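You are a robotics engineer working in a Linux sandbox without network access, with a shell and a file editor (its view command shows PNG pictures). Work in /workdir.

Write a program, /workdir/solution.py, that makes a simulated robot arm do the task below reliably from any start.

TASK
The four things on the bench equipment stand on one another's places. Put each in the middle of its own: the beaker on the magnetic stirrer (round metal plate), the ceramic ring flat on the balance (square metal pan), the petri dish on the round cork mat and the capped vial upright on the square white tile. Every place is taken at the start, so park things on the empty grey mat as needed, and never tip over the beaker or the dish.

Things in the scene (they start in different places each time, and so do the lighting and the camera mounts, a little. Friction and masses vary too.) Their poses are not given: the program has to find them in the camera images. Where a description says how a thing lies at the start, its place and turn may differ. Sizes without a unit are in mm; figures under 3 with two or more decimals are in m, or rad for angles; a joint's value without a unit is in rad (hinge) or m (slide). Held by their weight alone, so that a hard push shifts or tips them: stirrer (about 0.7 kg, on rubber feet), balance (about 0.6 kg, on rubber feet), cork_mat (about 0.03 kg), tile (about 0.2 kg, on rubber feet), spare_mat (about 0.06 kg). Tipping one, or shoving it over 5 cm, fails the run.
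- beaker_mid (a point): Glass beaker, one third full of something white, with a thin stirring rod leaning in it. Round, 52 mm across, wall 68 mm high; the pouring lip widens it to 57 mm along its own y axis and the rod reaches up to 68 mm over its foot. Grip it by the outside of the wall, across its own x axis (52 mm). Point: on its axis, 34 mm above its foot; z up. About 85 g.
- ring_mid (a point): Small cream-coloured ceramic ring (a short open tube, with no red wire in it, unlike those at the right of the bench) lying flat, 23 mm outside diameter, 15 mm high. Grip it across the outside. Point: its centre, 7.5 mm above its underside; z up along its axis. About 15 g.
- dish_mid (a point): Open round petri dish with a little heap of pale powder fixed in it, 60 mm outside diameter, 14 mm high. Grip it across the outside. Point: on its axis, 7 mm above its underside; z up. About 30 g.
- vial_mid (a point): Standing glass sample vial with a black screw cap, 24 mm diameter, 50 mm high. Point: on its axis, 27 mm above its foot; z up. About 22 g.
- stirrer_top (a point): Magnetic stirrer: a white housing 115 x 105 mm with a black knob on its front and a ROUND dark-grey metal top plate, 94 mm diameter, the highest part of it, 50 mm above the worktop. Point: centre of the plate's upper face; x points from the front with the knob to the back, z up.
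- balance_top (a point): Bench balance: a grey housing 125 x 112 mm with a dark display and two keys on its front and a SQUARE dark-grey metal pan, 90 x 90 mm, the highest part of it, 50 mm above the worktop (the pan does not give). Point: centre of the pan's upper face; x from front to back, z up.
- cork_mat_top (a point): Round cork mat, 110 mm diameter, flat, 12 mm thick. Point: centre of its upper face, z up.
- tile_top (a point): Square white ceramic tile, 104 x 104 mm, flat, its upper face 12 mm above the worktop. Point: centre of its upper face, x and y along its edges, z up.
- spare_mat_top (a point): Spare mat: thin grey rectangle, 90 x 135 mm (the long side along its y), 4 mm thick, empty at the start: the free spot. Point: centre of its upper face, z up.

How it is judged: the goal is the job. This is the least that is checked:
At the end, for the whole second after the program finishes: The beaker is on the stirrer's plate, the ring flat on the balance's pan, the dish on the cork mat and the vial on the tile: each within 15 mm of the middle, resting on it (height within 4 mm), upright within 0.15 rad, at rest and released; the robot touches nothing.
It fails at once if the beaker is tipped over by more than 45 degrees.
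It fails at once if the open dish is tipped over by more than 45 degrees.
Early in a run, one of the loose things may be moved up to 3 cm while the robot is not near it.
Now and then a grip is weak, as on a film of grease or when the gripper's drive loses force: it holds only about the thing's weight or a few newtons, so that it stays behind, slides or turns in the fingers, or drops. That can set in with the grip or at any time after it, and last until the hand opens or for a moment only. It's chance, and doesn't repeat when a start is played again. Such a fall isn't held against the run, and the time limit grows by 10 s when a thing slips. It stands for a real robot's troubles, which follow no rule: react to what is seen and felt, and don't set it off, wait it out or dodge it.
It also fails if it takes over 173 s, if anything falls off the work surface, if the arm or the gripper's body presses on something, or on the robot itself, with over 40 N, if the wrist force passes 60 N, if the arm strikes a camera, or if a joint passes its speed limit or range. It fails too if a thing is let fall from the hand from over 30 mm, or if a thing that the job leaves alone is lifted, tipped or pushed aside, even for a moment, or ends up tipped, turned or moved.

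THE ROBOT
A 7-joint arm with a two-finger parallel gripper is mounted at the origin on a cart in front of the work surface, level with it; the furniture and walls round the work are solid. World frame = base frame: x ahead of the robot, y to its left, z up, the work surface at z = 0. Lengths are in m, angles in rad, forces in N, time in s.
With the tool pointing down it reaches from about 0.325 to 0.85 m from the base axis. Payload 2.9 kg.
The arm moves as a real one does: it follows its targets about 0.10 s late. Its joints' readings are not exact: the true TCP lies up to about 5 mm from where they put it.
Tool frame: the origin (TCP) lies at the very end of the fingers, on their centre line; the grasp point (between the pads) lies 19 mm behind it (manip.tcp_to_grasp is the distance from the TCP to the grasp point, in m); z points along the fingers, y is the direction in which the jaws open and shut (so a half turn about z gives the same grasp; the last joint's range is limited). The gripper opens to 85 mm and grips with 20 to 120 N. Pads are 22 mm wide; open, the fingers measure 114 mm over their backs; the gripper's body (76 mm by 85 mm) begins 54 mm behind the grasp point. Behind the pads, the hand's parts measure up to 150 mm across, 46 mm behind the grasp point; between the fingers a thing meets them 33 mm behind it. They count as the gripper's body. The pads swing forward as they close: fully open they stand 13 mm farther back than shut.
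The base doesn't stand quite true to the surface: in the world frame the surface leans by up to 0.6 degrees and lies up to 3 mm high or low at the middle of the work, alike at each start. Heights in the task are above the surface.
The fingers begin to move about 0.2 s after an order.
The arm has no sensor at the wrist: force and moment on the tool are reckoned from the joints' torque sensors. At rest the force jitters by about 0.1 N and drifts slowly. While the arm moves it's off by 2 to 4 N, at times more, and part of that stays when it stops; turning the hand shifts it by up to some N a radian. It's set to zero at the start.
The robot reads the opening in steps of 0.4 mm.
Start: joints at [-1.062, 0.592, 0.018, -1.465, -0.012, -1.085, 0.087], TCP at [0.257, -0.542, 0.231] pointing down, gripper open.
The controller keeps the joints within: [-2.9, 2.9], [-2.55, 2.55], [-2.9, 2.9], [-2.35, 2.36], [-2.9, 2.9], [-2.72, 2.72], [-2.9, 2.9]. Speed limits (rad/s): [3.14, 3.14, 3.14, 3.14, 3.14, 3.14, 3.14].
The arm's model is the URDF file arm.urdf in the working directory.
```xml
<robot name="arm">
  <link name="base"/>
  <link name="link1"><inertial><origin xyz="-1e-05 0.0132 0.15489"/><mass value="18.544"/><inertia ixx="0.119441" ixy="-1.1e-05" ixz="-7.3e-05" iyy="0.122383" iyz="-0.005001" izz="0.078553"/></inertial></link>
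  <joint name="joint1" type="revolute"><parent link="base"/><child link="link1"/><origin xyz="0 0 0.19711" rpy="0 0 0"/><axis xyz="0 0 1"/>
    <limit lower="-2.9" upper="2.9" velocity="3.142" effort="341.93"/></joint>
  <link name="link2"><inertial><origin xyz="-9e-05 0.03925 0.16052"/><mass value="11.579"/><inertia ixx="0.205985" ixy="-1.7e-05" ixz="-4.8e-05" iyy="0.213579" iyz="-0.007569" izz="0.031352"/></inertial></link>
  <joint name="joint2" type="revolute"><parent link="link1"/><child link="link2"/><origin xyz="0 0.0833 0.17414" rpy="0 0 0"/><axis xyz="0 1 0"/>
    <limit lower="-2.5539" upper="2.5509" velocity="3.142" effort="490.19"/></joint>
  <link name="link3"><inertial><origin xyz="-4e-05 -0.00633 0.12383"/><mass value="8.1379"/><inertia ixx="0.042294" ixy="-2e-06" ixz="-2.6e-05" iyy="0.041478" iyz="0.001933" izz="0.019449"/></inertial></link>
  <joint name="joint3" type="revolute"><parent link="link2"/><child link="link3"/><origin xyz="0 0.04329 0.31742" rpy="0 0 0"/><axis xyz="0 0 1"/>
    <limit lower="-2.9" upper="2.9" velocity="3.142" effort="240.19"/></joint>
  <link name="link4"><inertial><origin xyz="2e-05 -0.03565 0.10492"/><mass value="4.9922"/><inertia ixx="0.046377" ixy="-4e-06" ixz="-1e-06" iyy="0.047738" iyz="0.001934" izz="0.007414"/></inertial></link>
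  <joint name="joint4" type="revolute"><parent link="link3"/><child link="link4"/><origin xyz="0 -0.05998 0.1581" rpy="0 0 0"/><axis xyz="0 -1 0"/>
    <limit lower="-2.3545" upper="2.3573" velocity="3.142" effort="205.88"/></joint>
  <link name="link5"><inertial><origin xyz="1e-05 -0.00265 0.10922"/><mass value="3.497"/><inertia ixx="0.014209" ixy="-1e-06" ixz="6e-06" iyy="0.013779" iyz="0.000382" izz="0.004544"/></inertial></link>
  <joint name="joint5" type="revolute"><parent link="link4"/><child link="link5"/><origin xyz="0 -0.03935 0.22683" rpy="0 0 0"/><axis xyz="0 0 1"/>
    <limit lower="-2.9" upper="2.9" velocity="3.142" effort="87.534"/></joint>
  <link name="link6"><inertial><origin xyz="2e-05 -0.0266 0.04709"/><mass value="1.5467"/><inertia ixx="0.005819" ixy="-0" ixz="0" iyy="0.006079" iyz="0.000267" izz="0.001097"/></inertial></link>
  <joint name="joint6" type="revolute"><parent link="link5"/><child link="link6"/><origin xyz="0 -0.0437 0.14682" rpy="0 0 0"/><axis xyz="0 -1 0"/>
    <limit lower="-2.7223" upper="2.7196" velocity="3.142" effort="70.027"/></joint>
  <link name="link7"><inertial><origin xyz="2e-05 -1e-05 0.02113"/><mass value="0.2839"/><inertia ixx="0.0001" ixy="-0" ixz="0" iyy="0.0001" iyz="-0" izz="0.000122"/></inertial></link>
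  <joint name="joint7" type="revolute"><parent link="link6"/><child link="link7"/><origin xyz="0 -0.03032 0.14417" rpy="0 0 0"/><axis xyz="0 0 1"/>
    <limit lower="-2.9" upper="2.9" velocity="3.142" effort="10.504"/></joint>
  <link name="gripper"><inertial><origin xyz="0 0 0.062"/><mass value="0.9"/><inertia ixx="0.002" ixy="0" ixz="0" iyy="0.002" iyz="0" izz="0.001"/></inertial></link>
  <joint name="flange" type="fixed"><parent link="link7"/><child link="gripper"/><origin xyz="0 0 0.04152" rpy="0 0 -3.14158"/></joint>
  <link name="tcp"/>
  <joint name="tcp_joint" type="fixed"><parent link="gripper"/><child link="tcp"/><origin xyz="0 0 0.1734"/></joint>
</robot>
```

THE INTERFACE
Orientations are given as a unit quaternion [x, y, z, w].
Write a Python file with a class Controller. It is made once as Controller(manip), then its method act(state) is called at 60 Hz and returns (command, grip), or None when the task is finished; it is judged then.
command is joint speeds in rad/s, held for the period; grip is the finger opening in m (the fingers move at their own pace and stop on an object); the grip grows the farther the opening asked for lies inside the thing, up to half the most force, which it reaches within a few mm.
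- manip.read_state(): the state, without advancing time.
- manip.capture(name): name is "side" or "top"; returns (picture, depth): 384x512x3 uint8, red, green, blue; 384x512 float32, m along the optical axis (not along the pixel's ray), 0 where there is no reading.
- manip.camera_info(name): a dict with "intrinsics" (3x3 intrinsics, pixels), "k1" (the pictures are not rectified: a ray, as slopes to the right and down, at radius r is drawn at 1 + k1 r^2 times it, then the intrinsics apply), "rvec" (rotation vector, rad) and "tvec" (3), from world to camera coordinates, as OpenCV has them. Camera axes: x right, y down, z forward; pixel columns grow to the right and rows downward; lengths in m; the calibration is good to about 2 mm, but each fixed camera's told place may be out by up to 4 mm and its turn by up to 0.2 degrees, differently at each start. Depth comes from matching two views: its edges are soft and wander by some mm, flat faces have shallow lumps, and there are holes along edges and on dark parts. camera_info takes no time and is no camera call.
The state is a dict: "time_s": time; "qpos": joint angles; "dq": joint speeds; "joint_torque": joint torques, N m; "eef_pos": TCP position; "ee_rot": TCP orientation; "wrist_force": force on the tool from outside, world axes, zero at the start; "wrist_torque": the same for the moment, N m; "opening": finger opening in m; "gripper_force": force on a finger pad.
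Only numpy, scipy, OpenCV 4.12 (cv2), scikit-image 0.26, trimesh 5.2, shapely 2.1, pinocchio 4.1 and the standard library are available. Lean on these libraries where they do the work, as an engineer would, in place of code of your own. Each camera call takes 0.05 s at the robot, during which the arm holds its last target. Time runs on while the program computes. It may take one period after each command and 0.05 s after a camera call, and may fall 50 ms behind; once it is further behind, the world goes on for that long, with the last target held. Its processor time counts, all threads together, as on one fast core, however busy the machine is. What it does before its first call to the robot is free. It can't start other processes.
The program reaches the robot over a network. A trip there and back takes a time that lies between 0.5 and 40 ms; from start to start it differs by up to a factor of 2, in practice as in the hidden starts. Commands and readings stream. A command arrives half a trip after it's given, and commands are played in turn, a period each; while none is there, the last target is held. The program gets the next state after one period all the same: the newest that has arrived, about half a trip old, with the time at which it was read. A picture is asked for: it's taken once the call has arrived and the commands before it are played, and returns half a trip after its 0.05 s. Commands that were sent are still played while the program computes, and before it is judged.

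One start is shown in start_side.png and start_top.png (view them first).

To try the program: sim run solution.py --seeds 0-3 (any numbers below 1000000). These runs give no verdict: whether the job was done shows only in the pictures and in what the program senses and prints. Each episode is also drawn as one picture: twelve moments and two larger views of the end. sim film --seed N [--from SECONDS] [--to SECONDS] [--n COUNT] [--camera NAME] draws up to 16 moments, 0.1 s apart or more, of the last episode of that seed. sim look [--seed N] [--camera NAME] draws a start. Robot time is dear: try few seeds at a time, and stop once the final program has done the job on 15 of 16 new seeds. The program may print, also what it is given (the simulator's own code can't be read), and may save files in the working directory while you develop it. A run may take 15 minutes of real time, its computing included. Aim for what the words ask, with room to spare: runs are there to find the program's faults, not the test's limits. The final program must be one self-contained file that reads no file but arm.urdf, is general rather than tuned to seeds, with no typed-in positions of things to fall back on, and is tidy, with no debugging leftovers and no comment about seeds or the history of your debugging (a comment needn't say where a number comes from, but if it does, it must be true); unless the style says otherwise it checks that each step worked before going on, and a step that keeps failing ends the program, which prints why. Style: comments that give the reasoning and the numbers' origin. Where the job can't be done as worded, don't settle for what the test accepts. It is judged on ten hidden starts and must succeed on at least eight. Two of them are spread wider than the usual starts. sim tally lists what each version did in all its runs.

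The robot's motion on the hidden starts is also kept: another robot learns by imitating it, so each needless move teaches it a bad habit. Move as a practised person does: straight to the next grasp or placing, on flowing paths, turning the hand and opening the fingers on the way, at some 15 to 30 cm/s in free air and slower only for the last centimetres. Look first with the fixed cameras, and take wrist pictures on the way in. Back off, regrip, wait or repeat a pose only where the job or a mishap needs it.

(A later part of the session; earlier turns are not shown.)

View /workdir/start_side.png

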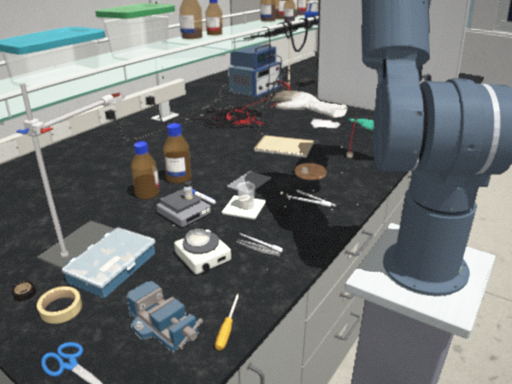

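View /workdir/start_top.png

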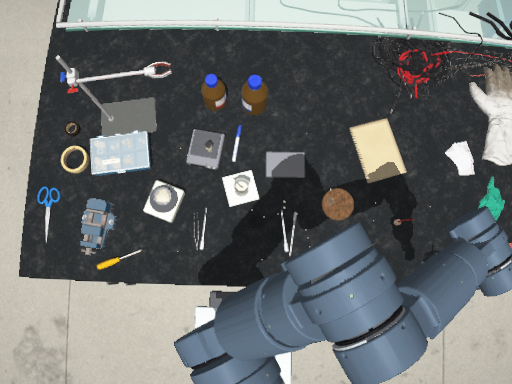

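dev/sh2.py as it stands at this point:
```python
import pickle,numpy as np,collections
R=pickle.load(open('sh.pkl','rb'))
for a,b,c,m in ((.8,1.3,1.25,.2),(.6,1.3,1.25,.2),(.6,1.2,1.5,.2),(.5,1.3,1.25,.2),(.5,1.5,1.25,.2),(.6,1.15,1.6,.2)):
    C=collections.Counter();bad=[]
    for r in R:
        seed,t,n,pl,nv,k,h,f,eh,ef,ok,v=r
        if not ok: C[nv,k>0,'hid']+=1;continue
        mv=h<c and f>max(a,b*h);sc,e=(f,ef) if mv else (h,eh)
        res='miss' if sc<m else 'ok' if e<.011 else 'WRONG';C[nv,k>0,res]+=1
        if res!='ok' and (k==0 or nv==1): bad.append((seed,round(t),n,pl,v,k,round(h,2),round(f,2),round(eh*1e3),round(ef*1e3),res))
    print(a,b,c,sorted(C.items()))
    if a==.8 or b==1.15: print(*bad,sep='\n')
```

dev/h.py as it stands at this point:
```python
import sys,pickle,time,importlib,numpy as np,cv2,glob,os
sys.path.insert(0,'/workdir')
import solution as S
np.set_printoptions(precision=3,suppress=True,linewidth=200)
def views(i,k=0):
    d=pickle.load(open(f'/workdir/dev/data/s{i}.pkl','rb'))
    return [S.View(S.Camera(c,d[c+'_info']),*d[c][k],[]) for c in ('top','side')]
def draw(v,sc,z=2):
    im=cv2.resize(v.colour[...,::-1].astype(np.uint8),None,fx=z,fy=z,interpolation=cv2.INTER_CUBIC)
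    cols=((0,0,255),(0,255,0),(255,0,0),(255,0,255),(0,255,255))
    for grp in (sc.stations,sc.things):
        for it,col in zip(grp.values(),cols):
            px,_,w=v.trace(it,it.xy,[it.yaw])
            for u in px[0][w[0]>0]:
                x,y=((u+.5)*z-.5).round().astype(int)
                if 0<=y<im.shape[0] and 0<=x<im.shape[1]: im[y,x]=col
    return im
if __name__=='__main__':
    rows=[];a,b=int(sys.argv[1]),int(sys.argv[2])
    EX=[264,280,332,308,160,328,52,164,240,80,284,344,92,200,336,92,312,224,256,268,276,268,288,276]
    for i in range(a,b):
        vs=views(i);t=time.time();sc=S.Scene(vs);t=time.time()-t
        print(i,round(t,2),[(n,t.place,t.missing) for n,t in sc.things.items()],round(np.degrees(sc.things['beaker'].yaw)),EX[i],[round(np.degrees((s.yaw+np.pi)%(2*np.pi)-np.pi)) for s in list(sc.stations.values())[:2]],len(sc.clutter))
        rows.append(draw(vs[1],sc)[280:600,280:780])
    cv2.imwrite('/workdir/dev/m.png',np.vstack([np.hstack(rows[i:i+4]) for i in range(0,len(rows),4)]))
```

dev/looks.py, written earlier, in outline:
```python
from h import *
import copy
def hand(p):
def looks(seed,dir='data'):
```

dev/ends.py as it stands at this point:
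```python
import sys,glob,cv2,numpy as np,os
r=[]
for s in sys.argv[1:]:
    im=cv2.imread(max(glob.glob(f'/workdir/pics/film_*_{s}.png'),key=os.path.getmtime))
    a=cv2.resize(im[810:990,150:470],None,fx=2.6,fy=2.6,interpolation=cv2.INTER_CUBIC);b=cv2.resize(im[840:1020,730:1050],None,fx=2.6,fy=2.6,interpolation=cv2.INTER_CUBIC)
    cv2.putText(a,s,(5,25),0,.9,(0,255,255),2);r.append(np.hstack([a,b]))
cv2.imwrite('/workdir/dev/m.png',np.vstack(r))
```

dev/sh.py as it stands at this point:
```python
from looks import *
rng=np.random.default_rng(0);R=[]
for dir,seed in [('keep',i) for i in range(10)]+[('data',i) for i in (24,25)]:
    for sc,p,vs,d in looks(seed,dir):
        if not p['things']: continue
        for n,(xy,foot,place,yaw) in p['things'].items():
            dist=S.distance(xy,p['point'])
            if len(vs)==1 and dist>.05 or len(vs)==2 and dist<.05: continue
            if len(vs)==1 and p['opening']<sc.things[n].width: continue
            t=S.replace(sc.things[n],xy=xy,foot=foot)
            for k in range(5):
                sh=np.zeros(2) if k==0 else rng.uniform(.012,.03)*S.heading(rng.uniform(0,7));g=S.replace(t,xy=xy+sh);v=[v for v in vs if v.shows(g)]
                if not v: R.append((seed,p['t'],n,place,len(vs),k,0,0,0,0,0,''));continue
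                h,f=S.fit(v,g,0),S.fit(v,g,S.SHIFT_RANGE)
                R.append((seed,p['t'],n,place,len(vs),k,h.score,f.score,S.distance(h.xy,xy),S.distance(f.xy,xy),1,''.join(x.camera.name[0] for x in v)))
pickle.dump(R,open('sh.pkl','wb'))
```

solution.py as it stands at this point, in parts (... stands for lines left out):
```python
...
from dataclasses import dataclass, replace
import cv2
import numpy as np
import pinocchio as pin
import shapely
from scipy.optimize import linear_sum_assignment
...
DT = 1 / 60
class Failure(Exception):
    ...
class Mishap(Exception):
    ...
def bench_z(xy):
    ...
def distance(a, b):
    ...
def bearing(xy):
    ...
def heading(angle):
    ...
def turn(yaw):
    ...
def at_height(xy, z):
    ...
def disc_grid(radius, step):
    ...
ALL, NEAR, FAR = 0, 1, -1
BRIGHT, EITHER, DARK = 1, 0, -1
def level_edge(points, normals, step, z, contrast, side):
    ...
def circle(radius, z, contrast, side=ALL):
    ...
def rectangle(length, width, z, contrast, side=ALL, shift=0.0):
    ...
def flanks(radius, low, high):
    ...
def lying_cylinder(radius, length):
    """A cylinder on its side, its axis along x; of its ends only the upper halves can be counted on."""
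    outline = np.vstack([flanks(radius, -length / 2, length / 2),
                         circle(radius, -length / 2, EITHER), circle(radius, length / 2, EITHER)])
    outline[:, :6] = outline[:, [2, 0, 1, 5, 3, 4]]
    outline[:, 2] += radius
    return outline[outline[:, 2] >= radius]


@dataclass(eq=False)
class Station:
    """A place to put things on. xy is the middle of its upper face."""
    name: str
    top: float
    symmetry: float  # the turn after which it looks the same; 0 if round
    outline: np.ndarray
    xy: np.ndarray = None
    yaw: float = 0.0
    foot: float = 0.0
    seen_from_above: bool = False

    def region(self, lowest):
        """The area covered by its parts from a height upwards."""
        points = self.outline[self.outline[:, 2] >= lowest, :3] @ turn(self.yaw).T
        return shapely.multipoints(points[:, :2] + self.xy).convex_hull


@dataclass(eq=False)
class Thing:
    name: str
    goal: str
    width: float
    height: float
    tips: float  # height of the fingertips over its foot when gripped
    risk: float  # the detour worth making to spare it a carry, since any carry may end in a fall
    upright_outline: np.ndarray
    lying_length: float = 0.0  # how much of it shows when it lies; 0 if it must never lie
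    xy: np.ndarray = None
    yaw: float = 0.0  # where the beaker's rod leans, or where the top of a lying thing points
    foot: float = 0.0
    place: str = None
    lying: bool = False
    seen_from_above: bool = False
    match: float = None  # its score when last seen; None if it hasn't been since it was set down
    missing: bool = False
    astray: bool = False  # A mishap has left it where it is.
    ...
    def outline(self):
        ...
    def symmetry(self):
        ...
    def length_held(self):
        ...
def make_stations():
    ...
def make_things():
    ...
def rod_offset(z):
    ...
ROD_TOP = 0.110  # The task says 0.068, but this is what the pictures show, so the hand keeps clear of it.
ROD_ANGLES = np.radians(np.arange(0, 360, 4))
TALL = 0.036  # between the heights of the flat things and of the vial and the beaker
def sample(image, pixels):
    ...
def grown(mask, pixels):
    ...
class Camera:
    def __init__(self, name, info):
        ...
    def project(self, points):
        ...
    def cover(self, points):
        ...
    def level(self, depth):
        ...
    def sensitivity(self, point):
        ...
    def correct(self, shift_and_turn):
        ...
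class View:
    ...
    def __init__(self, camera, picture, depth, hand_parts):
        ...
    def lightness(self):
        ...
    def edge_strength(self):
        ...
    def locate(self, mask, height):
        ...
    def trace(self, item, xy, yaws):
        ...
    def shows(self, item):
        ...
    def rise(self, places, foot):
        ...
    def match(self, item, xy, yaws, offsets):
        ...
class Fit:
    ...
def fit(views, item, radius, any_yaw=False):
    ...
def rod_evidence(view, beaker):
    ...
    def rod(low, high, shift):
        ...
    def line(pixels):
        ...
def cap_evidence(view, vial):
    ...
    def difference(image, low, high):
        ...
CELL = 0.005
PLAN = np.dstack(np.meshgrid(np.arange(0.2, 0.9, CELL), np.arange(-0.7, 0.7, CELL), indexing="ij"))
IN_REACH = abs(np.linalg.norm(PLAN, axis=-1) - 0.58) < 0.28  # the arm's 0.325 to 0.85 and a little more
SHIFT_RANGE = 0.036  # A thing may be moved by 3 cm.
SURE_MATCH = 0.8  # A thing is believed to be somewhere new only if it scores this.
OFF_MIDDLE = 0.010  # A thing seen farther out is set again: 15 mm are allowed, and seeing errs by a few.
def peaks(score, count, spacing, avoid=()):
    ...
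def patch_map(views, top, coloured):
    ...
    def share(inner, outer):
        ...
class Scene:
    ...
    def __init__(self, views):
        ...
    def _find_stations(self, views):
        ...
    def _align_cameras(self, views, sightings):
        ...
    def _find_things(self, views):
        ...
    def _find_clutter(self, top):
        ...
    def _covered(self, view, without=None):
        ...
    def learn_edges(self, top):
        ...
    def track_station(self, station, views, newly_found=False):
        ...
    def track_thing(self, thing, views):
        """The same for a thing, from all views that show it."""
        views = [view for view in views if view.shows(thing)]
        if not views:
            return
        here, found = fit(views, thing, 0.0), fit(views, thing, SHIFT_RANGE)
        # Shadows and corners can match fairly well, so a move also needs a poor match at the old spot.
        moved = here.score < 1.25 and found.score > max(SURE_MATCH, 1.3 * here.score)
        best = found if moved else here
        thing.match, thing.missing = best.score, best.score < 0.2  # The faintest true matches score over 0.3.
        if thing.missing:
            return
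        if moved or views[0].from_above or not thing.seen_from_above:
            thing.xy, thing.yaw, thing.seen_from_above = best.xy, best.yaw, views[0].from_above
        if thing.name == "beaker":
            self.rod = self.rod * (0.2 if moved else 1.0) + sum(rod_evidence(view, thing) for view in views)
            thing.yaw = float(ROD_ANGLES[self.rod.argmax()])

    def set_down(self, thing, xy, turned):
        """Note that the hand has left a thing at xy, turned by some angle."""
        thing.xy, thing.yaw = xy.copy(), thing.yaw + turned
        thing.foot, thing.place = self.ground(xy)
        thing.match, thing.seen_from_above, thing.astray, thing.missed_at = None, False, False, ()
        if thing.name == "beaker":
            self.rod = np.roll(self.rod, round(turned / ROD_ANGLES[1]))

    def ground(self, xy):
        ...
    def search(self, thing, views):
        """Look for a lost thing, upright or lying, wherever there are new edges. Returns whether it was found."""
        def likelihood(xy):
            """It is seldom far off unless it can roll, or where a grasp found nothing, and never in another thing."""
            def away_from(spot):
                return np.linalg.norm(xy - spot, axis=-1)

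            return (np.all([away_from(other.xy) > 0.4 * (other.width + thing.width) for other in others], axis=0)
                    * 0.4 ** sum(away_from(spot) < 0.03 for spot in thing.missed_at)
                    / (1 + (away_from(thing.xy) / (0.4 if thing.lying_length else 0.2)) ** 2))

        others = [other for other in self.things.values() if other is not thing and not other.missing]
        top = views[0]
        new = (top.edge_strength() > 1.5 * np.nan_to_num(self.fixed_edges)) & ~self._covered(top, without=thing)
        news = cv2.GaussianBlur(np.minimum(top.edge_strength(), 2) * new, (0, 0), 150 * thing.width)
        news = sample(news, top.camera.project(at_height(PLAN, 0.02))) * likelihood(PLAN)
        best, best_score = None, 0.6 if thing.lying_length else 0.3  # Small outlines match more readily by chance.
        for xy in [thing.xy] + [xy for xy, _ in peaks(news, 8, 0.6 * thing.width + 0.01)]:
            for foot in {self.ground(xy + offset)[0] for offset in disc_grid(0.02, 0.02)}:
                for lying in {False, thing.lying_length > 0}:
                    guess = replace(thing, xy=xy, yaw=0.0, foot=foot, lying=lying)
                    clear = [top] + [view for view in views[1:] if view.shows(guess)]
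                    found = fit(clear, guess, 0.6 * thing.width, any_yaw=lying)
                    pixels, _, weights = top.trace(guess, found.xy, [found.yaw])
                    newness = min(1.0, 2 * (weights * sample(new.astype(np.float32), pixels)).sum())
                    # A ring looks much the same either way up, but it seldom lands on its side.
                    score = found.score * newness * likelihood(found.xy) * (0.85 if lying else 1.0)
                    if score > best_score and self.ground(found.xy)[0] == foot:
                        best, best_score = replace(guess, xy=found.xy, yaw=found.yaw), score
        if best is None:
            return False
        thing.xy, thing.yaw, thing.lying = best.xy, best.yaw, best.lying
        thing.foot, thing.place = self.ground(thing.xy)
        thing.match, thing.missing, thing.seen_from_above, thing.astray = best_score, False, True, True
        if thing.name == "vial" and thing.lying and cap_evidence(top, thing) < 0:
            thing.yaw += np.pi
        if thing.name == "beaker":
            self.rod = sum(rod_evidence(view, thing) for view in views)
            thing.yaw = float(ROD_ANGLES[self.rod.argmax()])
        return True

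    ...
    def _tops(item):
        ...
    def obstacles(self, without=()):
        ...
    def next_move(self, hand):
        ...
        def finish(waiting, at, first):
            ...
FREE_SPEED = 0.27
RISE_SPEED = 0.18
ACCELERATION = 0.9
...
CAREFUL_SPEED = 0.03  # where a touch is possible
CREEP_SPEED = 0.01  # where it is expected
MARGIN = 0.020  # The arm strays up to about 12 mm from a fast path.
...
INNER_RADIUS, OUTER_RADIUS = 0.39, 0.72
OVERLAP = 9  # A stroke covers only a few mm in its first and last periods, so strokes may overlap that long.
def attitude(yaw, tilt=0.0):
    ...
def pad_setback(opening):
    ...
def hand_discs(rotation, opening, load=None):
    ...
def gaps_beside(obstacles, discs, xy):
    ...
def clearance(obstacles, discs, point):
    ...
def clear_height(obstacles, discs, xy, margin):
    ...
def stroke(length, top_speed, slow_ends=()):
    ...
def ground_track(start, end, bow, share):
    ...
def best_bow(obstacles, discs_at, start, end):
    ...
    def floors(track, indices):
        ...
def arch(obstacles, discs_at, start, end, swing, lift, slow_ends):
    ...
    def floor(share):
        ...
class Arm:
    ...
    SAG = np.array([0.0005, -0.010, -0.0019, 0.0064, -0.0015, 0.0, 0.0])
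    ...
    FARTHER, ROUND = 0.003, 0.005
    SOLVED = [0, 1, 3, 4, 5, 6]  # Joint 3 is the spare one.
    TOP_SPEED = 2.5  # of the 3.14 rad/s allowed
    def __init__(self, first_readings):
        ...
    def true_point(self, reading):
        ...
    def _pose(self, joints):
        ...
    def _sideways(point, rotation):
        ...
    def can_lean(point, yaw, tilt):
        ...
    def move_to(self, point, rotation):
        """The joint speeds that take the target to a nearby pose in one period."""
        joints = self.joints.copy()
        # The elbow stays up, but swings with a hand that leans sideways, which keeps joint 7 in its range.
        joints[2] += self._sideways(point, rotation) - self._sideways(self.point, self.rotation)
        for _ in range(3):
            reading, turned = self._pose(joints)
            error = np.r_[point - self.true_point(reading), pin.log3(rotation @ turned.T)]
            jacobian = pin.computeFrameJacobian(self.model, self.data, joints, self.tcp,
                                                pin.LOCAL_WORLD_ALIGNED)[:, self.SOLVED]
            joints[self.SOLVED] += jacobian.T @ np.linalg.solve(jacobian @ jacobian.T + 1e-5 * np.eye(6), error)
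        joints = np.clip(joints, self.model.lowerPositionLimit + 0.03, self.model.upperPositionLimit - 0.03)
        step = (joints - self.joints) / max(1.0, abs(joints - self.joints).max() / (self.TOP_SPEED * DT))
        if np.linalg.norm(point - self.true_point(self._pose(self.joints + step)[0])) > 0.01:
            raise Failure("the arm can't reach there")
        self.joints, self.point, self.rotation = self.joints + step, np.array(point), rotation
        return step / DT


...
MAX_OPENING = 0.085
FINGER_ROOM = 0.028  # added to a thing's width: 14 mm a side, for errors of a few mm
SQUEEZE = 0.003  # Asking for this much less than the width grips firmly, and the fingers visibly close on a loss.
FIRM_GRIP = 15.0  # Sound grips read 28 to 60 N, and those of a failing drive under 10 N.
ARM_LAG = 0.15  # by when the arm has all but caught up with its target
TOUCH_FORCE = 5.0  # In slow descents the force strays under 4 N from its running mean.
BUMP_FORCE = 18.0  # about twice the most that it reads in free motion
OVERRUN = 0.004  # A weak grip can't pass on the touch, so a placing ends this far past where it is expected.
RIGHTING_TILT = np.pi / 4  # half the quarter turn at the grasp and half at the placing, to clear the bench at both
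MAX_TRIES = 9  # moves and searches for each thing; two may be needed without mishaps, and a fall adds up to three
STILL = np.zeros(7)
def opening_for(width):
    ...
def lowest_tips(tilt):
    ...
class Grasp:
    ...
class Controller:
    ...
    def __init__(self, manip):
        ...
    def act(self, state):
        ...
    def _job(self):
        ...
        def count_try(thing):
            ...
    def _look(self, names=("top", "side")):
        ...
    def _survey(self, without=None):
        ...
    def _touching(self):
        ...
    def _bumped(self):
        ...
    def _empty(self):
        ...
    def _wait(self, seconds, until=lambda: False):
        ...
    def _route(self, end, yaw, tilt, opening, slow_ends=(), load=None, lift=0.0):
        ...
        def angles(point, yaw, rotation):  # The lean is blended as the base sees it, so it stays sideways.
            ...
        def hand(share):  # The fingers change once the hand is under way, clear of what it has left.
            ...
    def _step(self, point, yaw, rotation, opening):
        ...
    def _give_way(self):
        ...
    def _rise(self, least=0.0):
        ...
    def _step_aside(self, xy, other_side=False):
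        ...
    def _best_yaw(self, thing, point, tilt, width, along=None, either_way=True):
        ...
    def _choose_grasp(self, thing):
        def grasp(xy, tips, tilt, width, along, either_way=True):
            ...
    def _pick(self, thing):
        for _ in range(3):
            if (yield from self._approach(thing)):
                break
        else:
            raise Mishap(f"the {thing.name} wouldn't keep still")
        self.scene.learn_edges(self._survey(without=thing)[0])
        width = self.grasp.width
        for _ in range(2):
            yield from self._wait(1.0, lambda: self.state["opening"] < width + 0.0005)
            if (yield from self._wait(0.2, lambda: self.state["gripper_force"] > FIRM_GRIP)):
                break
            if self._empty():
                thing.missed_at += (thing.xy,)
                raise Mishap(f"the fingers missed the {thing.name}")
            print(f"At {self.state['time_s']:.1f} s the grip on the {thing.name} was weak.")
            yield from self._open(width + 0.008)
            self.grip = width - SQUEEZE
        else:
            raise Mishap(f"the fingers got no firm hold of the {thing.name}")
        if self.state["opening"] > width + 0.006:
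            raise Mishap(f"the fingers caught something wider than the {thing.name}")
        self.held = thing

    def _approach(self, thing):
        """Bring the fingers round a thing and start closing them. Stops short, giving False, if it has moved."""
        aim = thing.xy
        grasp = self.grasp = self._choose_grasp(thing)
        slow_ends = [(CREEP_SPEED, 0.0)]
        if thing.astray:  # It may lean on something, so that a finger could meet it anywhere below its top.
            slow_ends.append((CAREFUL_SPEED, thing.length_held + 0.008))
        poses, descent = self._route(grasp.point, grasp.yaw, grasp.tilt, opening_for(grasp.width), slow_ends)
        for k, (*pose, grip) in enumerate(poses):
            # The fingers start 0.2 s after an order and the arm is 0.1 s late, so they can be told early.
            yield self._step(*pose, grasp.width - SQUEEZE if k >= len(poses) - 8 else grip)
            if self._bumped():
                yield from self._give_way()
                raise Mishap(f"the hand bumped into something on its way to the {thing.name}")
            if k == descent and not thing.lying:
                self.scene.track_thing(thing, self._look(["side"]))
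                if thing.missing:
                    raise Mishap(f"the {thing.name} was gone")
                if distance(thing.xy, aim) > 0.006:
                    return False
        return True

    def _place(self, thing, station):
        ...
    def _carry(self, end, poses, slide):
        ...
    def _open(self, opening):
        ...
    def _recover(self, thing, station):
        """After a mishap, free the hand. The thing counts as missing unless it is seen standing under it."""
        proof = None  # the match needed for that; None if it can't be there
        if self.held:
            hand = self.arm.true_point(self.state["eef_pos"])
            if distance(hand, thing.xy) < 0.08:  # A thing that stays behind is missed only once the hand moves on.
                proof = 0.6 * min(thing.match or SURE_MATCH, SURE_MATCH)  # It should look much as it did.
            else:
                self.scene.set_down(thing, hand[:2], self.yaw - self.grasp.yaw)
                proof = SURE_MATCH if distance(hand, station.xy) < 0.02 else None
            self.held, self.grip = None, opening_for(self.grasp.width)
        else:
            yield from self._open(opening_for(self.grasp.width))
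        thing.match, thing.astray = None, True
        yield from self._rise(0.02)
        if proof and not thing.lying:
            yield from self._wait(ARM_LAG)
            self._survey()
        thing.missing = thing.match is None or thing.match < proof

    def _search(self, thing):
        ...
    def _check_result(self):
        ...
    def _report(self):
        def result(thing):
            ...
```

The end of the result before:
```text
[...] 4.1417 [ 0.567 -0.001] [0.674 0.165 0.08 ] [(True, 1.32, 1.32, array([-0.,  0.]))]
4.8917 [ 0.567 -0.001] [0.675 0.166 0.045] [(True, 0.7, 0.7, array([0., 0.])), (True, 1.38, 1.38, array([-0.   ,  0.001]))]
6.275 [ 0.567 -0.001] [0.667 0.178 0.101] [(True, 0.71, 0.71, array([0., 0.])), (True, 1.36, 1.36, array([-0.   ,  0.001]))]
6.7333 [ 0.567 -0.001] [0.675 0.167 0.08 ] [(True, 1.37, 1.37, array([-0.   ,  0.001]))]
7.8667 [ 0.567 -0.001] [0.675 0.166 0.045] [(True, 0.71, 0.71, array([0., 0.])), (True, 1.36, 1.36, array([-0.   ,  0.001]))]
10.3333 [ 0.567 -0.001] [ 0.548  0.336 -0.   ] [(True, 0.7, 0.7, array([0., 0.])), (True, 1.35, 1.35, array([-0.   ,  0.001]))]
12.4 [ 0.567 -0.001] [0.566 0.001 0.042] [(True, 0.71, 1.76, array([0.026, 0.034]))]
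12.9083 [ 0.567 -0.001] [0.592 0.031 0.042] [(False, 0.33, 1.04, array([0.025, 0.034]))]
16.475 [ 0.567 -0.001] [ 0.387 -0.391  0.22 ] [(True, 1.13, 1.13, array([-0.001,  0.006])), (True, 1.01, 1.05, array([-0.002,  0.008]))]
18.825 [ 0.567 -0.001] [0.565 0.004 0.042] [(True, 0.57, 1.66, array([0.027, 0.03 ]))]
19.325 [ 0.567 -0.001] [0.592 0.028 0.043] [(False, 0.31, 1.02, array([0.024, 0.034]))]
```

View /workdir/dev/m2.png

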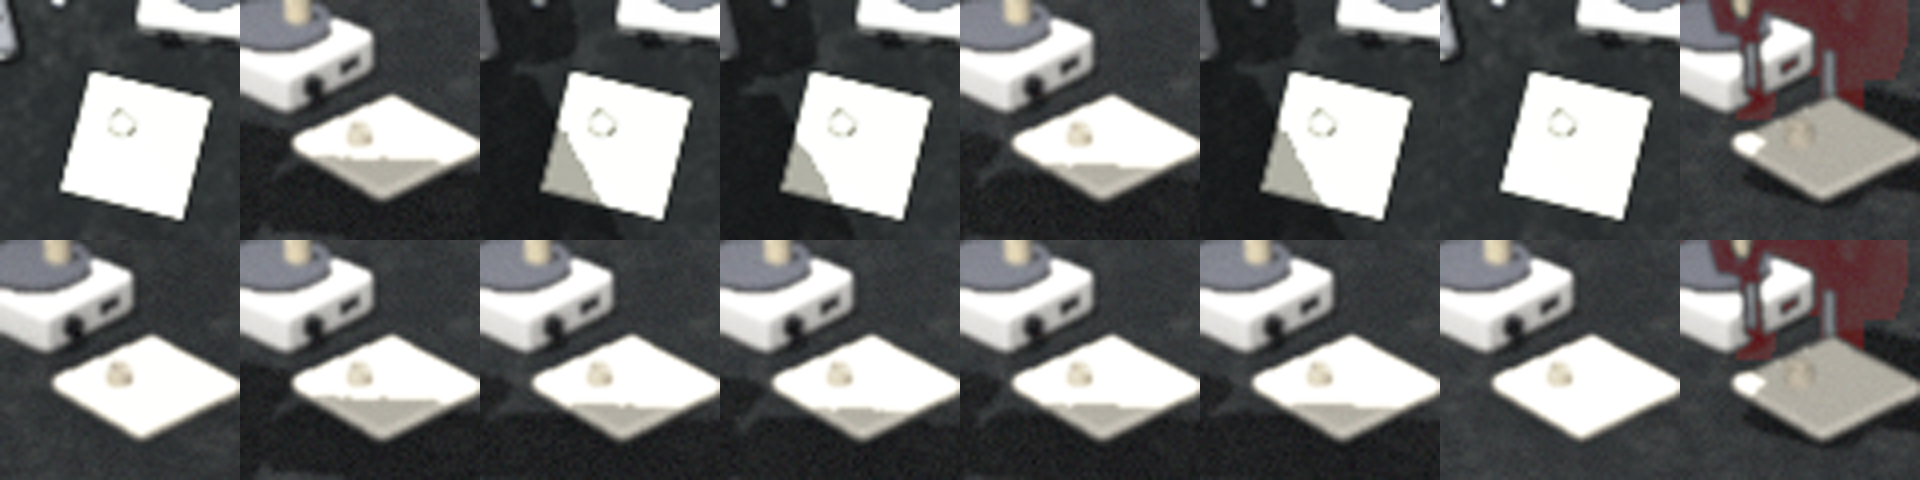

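```bash
cd /workdir/dev; sed -i "s/for i in (24,25)\]/for i in (24,25,107)]/" sh.py; python3 sh.py; cat > sh2.py <<'E'
import pickle,numpy as np,collections
R=[r for r in pickle.load(open('sh.pkl','rb')) if r[10] and not (r[0]==6 and r[2]=='beaker') and not (r[0]==8 and r[2]=='vial' and r[1]>30)]
for n in ('beaker','ring','dish','vial'):
    u=[r for r in R if r[2]==n and r[5]==0];s=[r for r in R if r[2]==n and r[5]>0]
    print(n,'still here',np.percentile([r[6] for r in u],[0,2,10,50]).round(2),'| shifted here',np.percentile([r[6] for r in s],[50,75,90,95,99]).round(2))
print('unshifted with a better spot elsewhere');
for r in R:
    if r[5]==0 and r[7]>1.1*r[6]: print(r[0],round(r[1]),r[2:4],r[11],round(r[6],2),round(r[7],2),round(r[9]*1e3))
s=[r for r in R if r[5]>0]
for thr in (.45,.55,.65):
    C=collections.Counter('moved' if r[6]<thr and r[7]>.7 else 'miss' if r[6]<.2 else 'doubt' if r[7]>1.2*r[6] else 'blind' for r in s if r[8]>.011);print(thr,C)
E
python3 sh2.py
```

```text
beaker still here [0.7  0.78 1.   1.55] | shifted here [0.35 0.6  0.94 1.09 1.35]
ring still here [0.76 1.   1.22 1.73] | shifted here [0.32 0.58 0.85 1.03 1.45]
dish still here [0.58 0.83 1.03 1.87] | shifted here [0.69 0.89 1.21 1.39 1.61]
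vial still here [0.8  1.02 1.25 1.69] | shifted here [0.15 0.4  0.72 0.9  1.32]
unshifted with a better spot elsewhere
2 11 ('ring', 'spare mat') s 0.9 1.6 11
2 16 ('vial', 'tile') ts 1.71 1.9 9
6 16 ('ring', 'balance') t 0.98 1.45 9
7 9 ('dish', 'spare mat') t 0.91 1.06 9
8 14 ('dish', 'spare mat') s 1.0 1.11 13
107 13 ('dish', 'spare mat') s 0.98 1.13 9
0.45 Counter({'moved': 1184, 'doubt': 582, 'miss': 4, 'blind': 1})
0.55 Counter({'moved': 1337, 'doubt': 429, 'miss': 4, 'blind': 1})
0.65 Counter({'moved': 1462, 'doubt': 304, 'miss': 4, 'blind': 1})
```

```bash
cd /workdir && python3 - <<'E'
s=open('solution.py').read()
def rep(a,b,n=1):
    global s
    assert s.count(a)==n,(a,s.count(a))
    s=s.replace(a,b)
rep('''        # Shadows and corners can match fairly well, so a move also needs a poor match at the old spot.
        moved = here.score < 1.25 and found.score > max(SURE_MATCH, 1.3 * here.score)
''','''        moved = found.score > max(SURE_MATCH, 1.25 * here.score)
        if moved and distance(found.xy, thing.xy) > 0.015:
            # In one view a patch of light can outscore a thing in shadow, so the old spot has to look empty.
            moved = here.score < (0.45 if len(views) == 1 else 1.25)
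            thing.astray = True
''')
rep("    astray: bool = False  # A mishap has left it where it is.","    astray: bool = False  # Its place is less sure than usual, after a mishap or a surprising picture.")
rep('''        for _ in range(3):
            if (yield from self._approach(thing)):
                break
        else:
            raise Mishap(f"the {thing.name} wouldn't keep still")
''','''        if not (yield from self._approach(thing)):
            yield from self._approach(thing)
''')
rep('''        """Bring the fingers round a thing and start closing them. Stops short, giving False, if it has moved."""
''','''        """Bring the fingers round a thing and start closing them.

        Stops short, giving False, if a last look on the way in casts doubt on its place. With a thing
        already in doubt it goes by feel instead, slowly from where a finger could first meet it.
        """
''')
rep('''        if thing.astray:  # It may lean on something, so that a finger could meet it anywhere below its top.
''','''        if thing.astray:
''')
rep("if k == descent and not thing.lying:","if k == descent and not (thing.lying or thing.astray):")
rep('''                if distance(thing.xy, aim) > 0.006:
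                    return False
''','''                if thing.astray or distance(thing.xy, aim) > 0.006:
                    print(f"At {self.state['time_s']:.1f} s the {thing.name} may have moved.")
                    thing.astray = True
                    return False
''')
s=s.replace("astray:","doubtful:").replace(".astray",".doubtful")
open('solution.py','w').write(s)
E
grep -n "astray\|doubtful" solution.py; awk 'length>120{print FNR": "length}' solution.py; cd dev; cat > w5.py <<'E'
from h import *
from looks import looks
def sets():
    for i in range(24): yield i,views(i)
    for i in (24,25,26,28,29,107,108): yield i,next(looks(i))[2]
for i,vs in sets():
    sc=S.Scene(vs);o=[]
    for t in sc.things.values():
        p=sc.stations[t.place]
        for v in vs:
            if not v.shows(p): continue
            e=[round(S.distance(S.fit([v],S.replace(t,xy=p.xy),r).xy,t.xy)*1e3) for r in (.04,.048)]
            if max(e)>7:o.append((t.name,p.name,v.camera.name,e))
    print(i,o,[t.name for t in sc.things.values() if t.doubtful])
E
python3 w5.py
```

```text
149:    doubtful: bool = False  # Its place is less sure than usual, after a mishap or a surprising picture.
532:        for _ in range(5):  # Reweighting mutes a fit that went astray.
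608:            thing.doubtful = True
623:        thing.match, thing.seen_from_above, thing.doubtful, thing.missed_at = None, False, False, ()
668:        thing.match, thing.missing, thing.seen_from_above, thing.doubtful = best_score, False, True, True
1155:        if thing.doubtful:
1164:            if k == descent and not (thing.lying or thing.doubtful):
1168:                if thing.doubtful or distance(thing.xy, aim) > 0.006:
1170:                    thing.doubtful = True
1237:        thing.match, thing.doubtful = None, True
0 [] []
1 [] []
2 [] []
3 [] []
4 [] []
5 [] []
6 [('beaker', 'tile', 'top', [26, 26])] []
7 [('vial', 'stirrer', 'side', [9, 9])] []
8 [] []
9 [] []
10 [] []
11 [] []
12 [] []
13 [] []
14 [('beaker', 'tile', 'top', [11, 11])] []
15 [] []
16 [] []
17 [] []
18 [] []
19 [] []
20 [] []
21 [] []
22 [('beaker', 'tile', 'top', [33, 33])] []
23 [] []
24 [] []
25 [] []
26 [] []
28 [] []
29 [] []
107 [] []
108 [] []
```

```bash
cd /workdir && python3 - <<'E'
s=open('solution.py').read()
def rep(a,b,n=1):
    global s
    assert s.count(a)==n,(a,s.count(a))
    s=s.replace(a,b)
rep('''        if moved and distance(found.xy, thing.xy) > 0.015:
            # In one view a patch of light can outscore a thing in shadow, so the old spot has to look empty.
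            moved = here.score < (0.45 if len(views) == 1 else 1.25)
            thing.doubtful = True
''','''        thing.doubtful = moved and distance(found.xy, thing.xy) > 0.015
        if thing.doubtful and len(views) == 1:
            # In one view a patch of light can outscore a faint thing, so the old spot has to look empty.
            moved = here.score < 0.45 and found.score > 1.0
''')
rep("    doubtful: bool = False  # Its place is less sure than usual, after a mishap or a surprising picture.",
"    doubtful: bool = False  # The last look suggested that it had moved.\n    astray: bool = False  # A mishap has left it where it is.")
rep("thing.doubtful, thing.missed_at = None, False, False, ()","thing.astray, thing.missed_at = None, False, False, ()")
rep("thing.seen_from_above, thing.doubtful = best_score","thing.seen_from_above, thing.astray = best_score")
rep("thing.match, thing.doubtful = None, True","thing.match, thing.astray = None, True")
rep('''        if not (yield from self._approach(thing)):
            yield from self._approach(thing)
''','''        # After a mishap it has only just been found, with more care than a glance in the hand's shadow.
        if not (yield from self._approach(thing, by_feel=thing.astray or thing.doubtful, glance=not thing.astray)):
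            print(f"At {self.state['time_s']:.1f} s the {thing.name} seemed to have moved.")
            yield from self._approach(thing, by_feel=True, glance=False)
''')
rep("def _approach(self, thing):","def _approach(self, thing, by_feel, glance):")
rep('''        Stops short, giving False, if a last look on the way in casts doubt on its place. With a thing
        already in doubt it goes by feel instead, slowly from where a finger could first meet it.
''','''        by_feel slows it from where a finger could first meet the thing. glance takes a last look on the way
        in, and stops short, giving False, if the thing seems to have moved.
''')
rep('''        if thing.doubtful:
            slow_ends''','''        if by_feel:
            slow_ends''')
rep("if k == descent and not (thing.lying or thing.doubtful):","if glance and k == descent and not thing.lying:")
rep('''                if thing.doubtful or distance(thing.xy, aim) > 0.006:
                    print(f"At {self.state['time_s']:.1f} s the {thing.name} may have moved.")
                    thing.doubtful = True
''','''                if distance(thing.xy, aim) > 0.006 or thing.doubtful and not by_feel:
''')
open('solution.py','w').write(s)
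E
awk 'length>120{print FNR": "length}' solution.py; cd dev; cat > rp.py <<'E'
# replay every logged look through track_thing from the believed position, with and without a pretended move
from looks import *
import copy,collections
from multiprocessing import Pool
def one(a):
    out=[];rng=np.random.default_rng(a[1]);truth={}
    for sc,p,vs,d in looks(a[1],a[0]):
        if not p['things']: continue
        for n,(xy,foot,place,yaw) in p['things'].items():
            dist=S.distance(xy,p['point'])
            if len(vs)==1 and dist>.05 or len(vs)==2 and dist<.05: continue
            if a[1]==6 and n=='beaker': xy=sc.things[n].xy if place=='tile' else xy
            if a[1]==108 and n=='ring': xy=sc.things[n].xy
            if a[1]==8 and n=='vial' and p['t']>30: continue
            for sub in ([vs] if len(vs)==1 else [vs,vs[:1],vs[1:]]):
              for k in range(3):
                sh=np.zeros(2) if k==0 else rng.uniform(.012,.03)*S.heading(rng.uniform(0,7))
                t=S.replace(sc.things[n],xy=xy+sh,foot=foot,match=None,seen_from_above=True);S.Scene.track_thing(copy.copy(sc),t,sub)
                e=S.distance(t.xy,xy);res='hid' if t.match is None else 'missing' if t.missing else ('ok' if e<.0135 else 'WRONG')+'?'*t.doubtful
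                out.append((k>0,len(vs)==1 and 'hover' or ''.join(v.camera.name[0] for v in sub),res,a[1],round(p['t']),n,place,round(e*1e3)))
    return out
if __name__=='__main__':
    R=sum(Pool(4).map(one,[('keep',i) for i in range(10)]+[('data',i) for i in (24,25,107,108)]),[])
    for k,v in sorted(collections.Counter(r[:3] for r in R).items()): print(k,v)
    print(*[r for r in R if not r[0] and r[2] not in('ok','hid')],sep='\n')
E
python3 rp.py; python3 fake.py 1
```

```text
(False, 'hover', 'hid') 4
(False, 'hover', 'ok') 78
(False, 'hover', 'ok?') 2
(False, 's', 'hid') 61
(False, 's', 'ok') 461
(False, 's', 'ok?') 1
(False, 't', 'hid') 137
(False, 't', 'ok') 386
(False, 'ts', 'hid') 1
(False, 'ts', 'ok') 522
(True, 'hover', 'WRONG') 2
(True, 'hover', 'WRONG?') 62
(True, 'hover', 'hid') 11
(True, 'hover', 'missing') 11
(True, 'hover', 'ok') 24
(True, 'hover', 'ok?') 58
(True, 's', 'WRONG') 22
(True, 's', 'WRONG?') 311
(True, 's', 'hid') 124
(True, 's', 'missing') 12
(True, 's', 'ok') 136
(True, 's', 'ok?') 441
(True, 't', 'WRONG') 29
(True, 't', 'WRONG?') 114
(True, 't', 'hid') 268
(True, 't', 'missing') 48
(True, 't', 'ok') 118
(True, 't', 'ok?') 469
(True, 'ts', 'WRONG') 9
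(True, 'ts', 'WRONG?') 101
(True, 'ts', 'hid') 3
(True, 'ts', 'missing') 22
(True, 'ts', 'ok') 163
(True, 'ts', 'ok?') 748
(False, 's', 'ok?', 3, 13, 'ring', 'spare mat', 0)
(False, 'hover', 'ok?', 108, 12, 'ring', 'tile', 0)
(False, 'hover', 'ok?', 108, 19, 'ring', 'tile', 0)
Done: beaker 0 mm off the middle, ring 0 mm off the middle, dish 0 mm off the middle, vial 0 mm off the middle.
1 32.5 ['dish>spare', 'ring>balan', 'vial>tile', 'beaker>stirr', 'dish>cork '] vmax 0.32 qd 0.81 [0.026 0.031 0.037 0.701] [1.06 1.06 0.02 2.09 0.03 1.08 1.97]
```

```bash
cd /workdir && python3 - <<'E'
s=open('solution.py').read()
a='''            # In one view a patch of light can outscore a faint thing, so the old spot has to look empty.
            moved = here.score < 0.45 and found.score > 1.0
'''
assert a in s
s=s.replace(a,'''            # One view alone must be surer. A patch of light can even outscore the small, flat ring when
            # that is in shadow, so its old spot has to look empty as well.
            moved = found.score > 1.0 and (thing.name != "ring" or here.score < 0.45)
''')
open('solution.py','w').write(s)
E
cd dev; python3 rp.py | grep "hover\|ts\|False"; cd ..; md5sum solution.py; sim run solution.py --seeds 108,112-114 | grep -v "drawn\|printed" | sed 's/(forces.*limit)//'; python3 dev/ends.py 108 112 113 114
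```

View /workdir/dev/m.png

```text
(False, 'hover', 'hid') 4
(False, 'hover', 'ok') 78
(False, 'hover', 'ok?') 2
(False, 's', 'hid') 61
(False, 's', 'ok') 461
(False, 's', 'ok?') 1
(False, 't', 'hid') 137
(False, 't', 'ok') 386
(False, 'ts', 'hid') 1
(False, 'ts', 'ok') 522
(True, 'hover', 'WRONG') 2
(True, 'hover', 'WRONG?') 31
(True, 'hover', 'hid') 11
(True, 'hover', 'missing') 11
(True, 'hover', 'ok') 24
(True, 'hover', 'ok?') 89
(True, 'ts', 'WRONG') 9
(True, 'ts', 'WRONG?') 25
(True, 'ts', 'hid') 3
(True, 'ts', 'missing') 22
(True, 'ts', 'ok') 163
(True, 'ts', 'ok?') 824
(False, 's', 'ok?', 3, 13, 'ring', 'spare mat', 0)
(False, 'hover', 'ok?', 108, 12, 'ring', 'tile', 0)
(False, 'hover', 'ok?', 108, 19, 'ring', 'tile', 0)
4eaa4afe12f1904246332fea9fea4819  solution.py
seed 108: ran (38.49 s, 0.66 s of it while the program computed)
  peaks : {'wrist_N': 11.49, 'joint_speed': 0.31}
    At 9.4 s the ring seemed to have moved.
    At 22.4 s the beaker slipped from the fingers.
    Done: beaker 10 mm off the middle, ring 4 mm off the middle, dish 2 mm off the middle, vial 1 mm off the middle.
seed 112: ran (34.43 s, 0.72 s of it while the program computed)
  peaks : {'wrist_N': 12.55, 'joint_speed': 0.25}
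    Done: beaker 1 mm off the middle, ring 2 mm off the middle, dish 2 mm off the middle, vial 1 mm off the middle.
seed 113: ran (34.73 s, 0.78 s of it while the program computed)
  peaks : {'wrist_N': 14.58, 'joint_speed': 0.37}
    Done: beaker 4 mm off the middle, ring 6 mm off the middle, dish 3 mm off the middle, vial 6 mm off the middle.
seed 114: ran (31.83 s, 0.77 s of it while the program computed)
  peaks : {'wrist_N': 12.72, 'joint_speed': 0.35}
    Done: beaker 3 mm off the middle, ring 2 mm off the middle, dish 6 mm off the middle, vial 1 mm off the middle.
4 run
```

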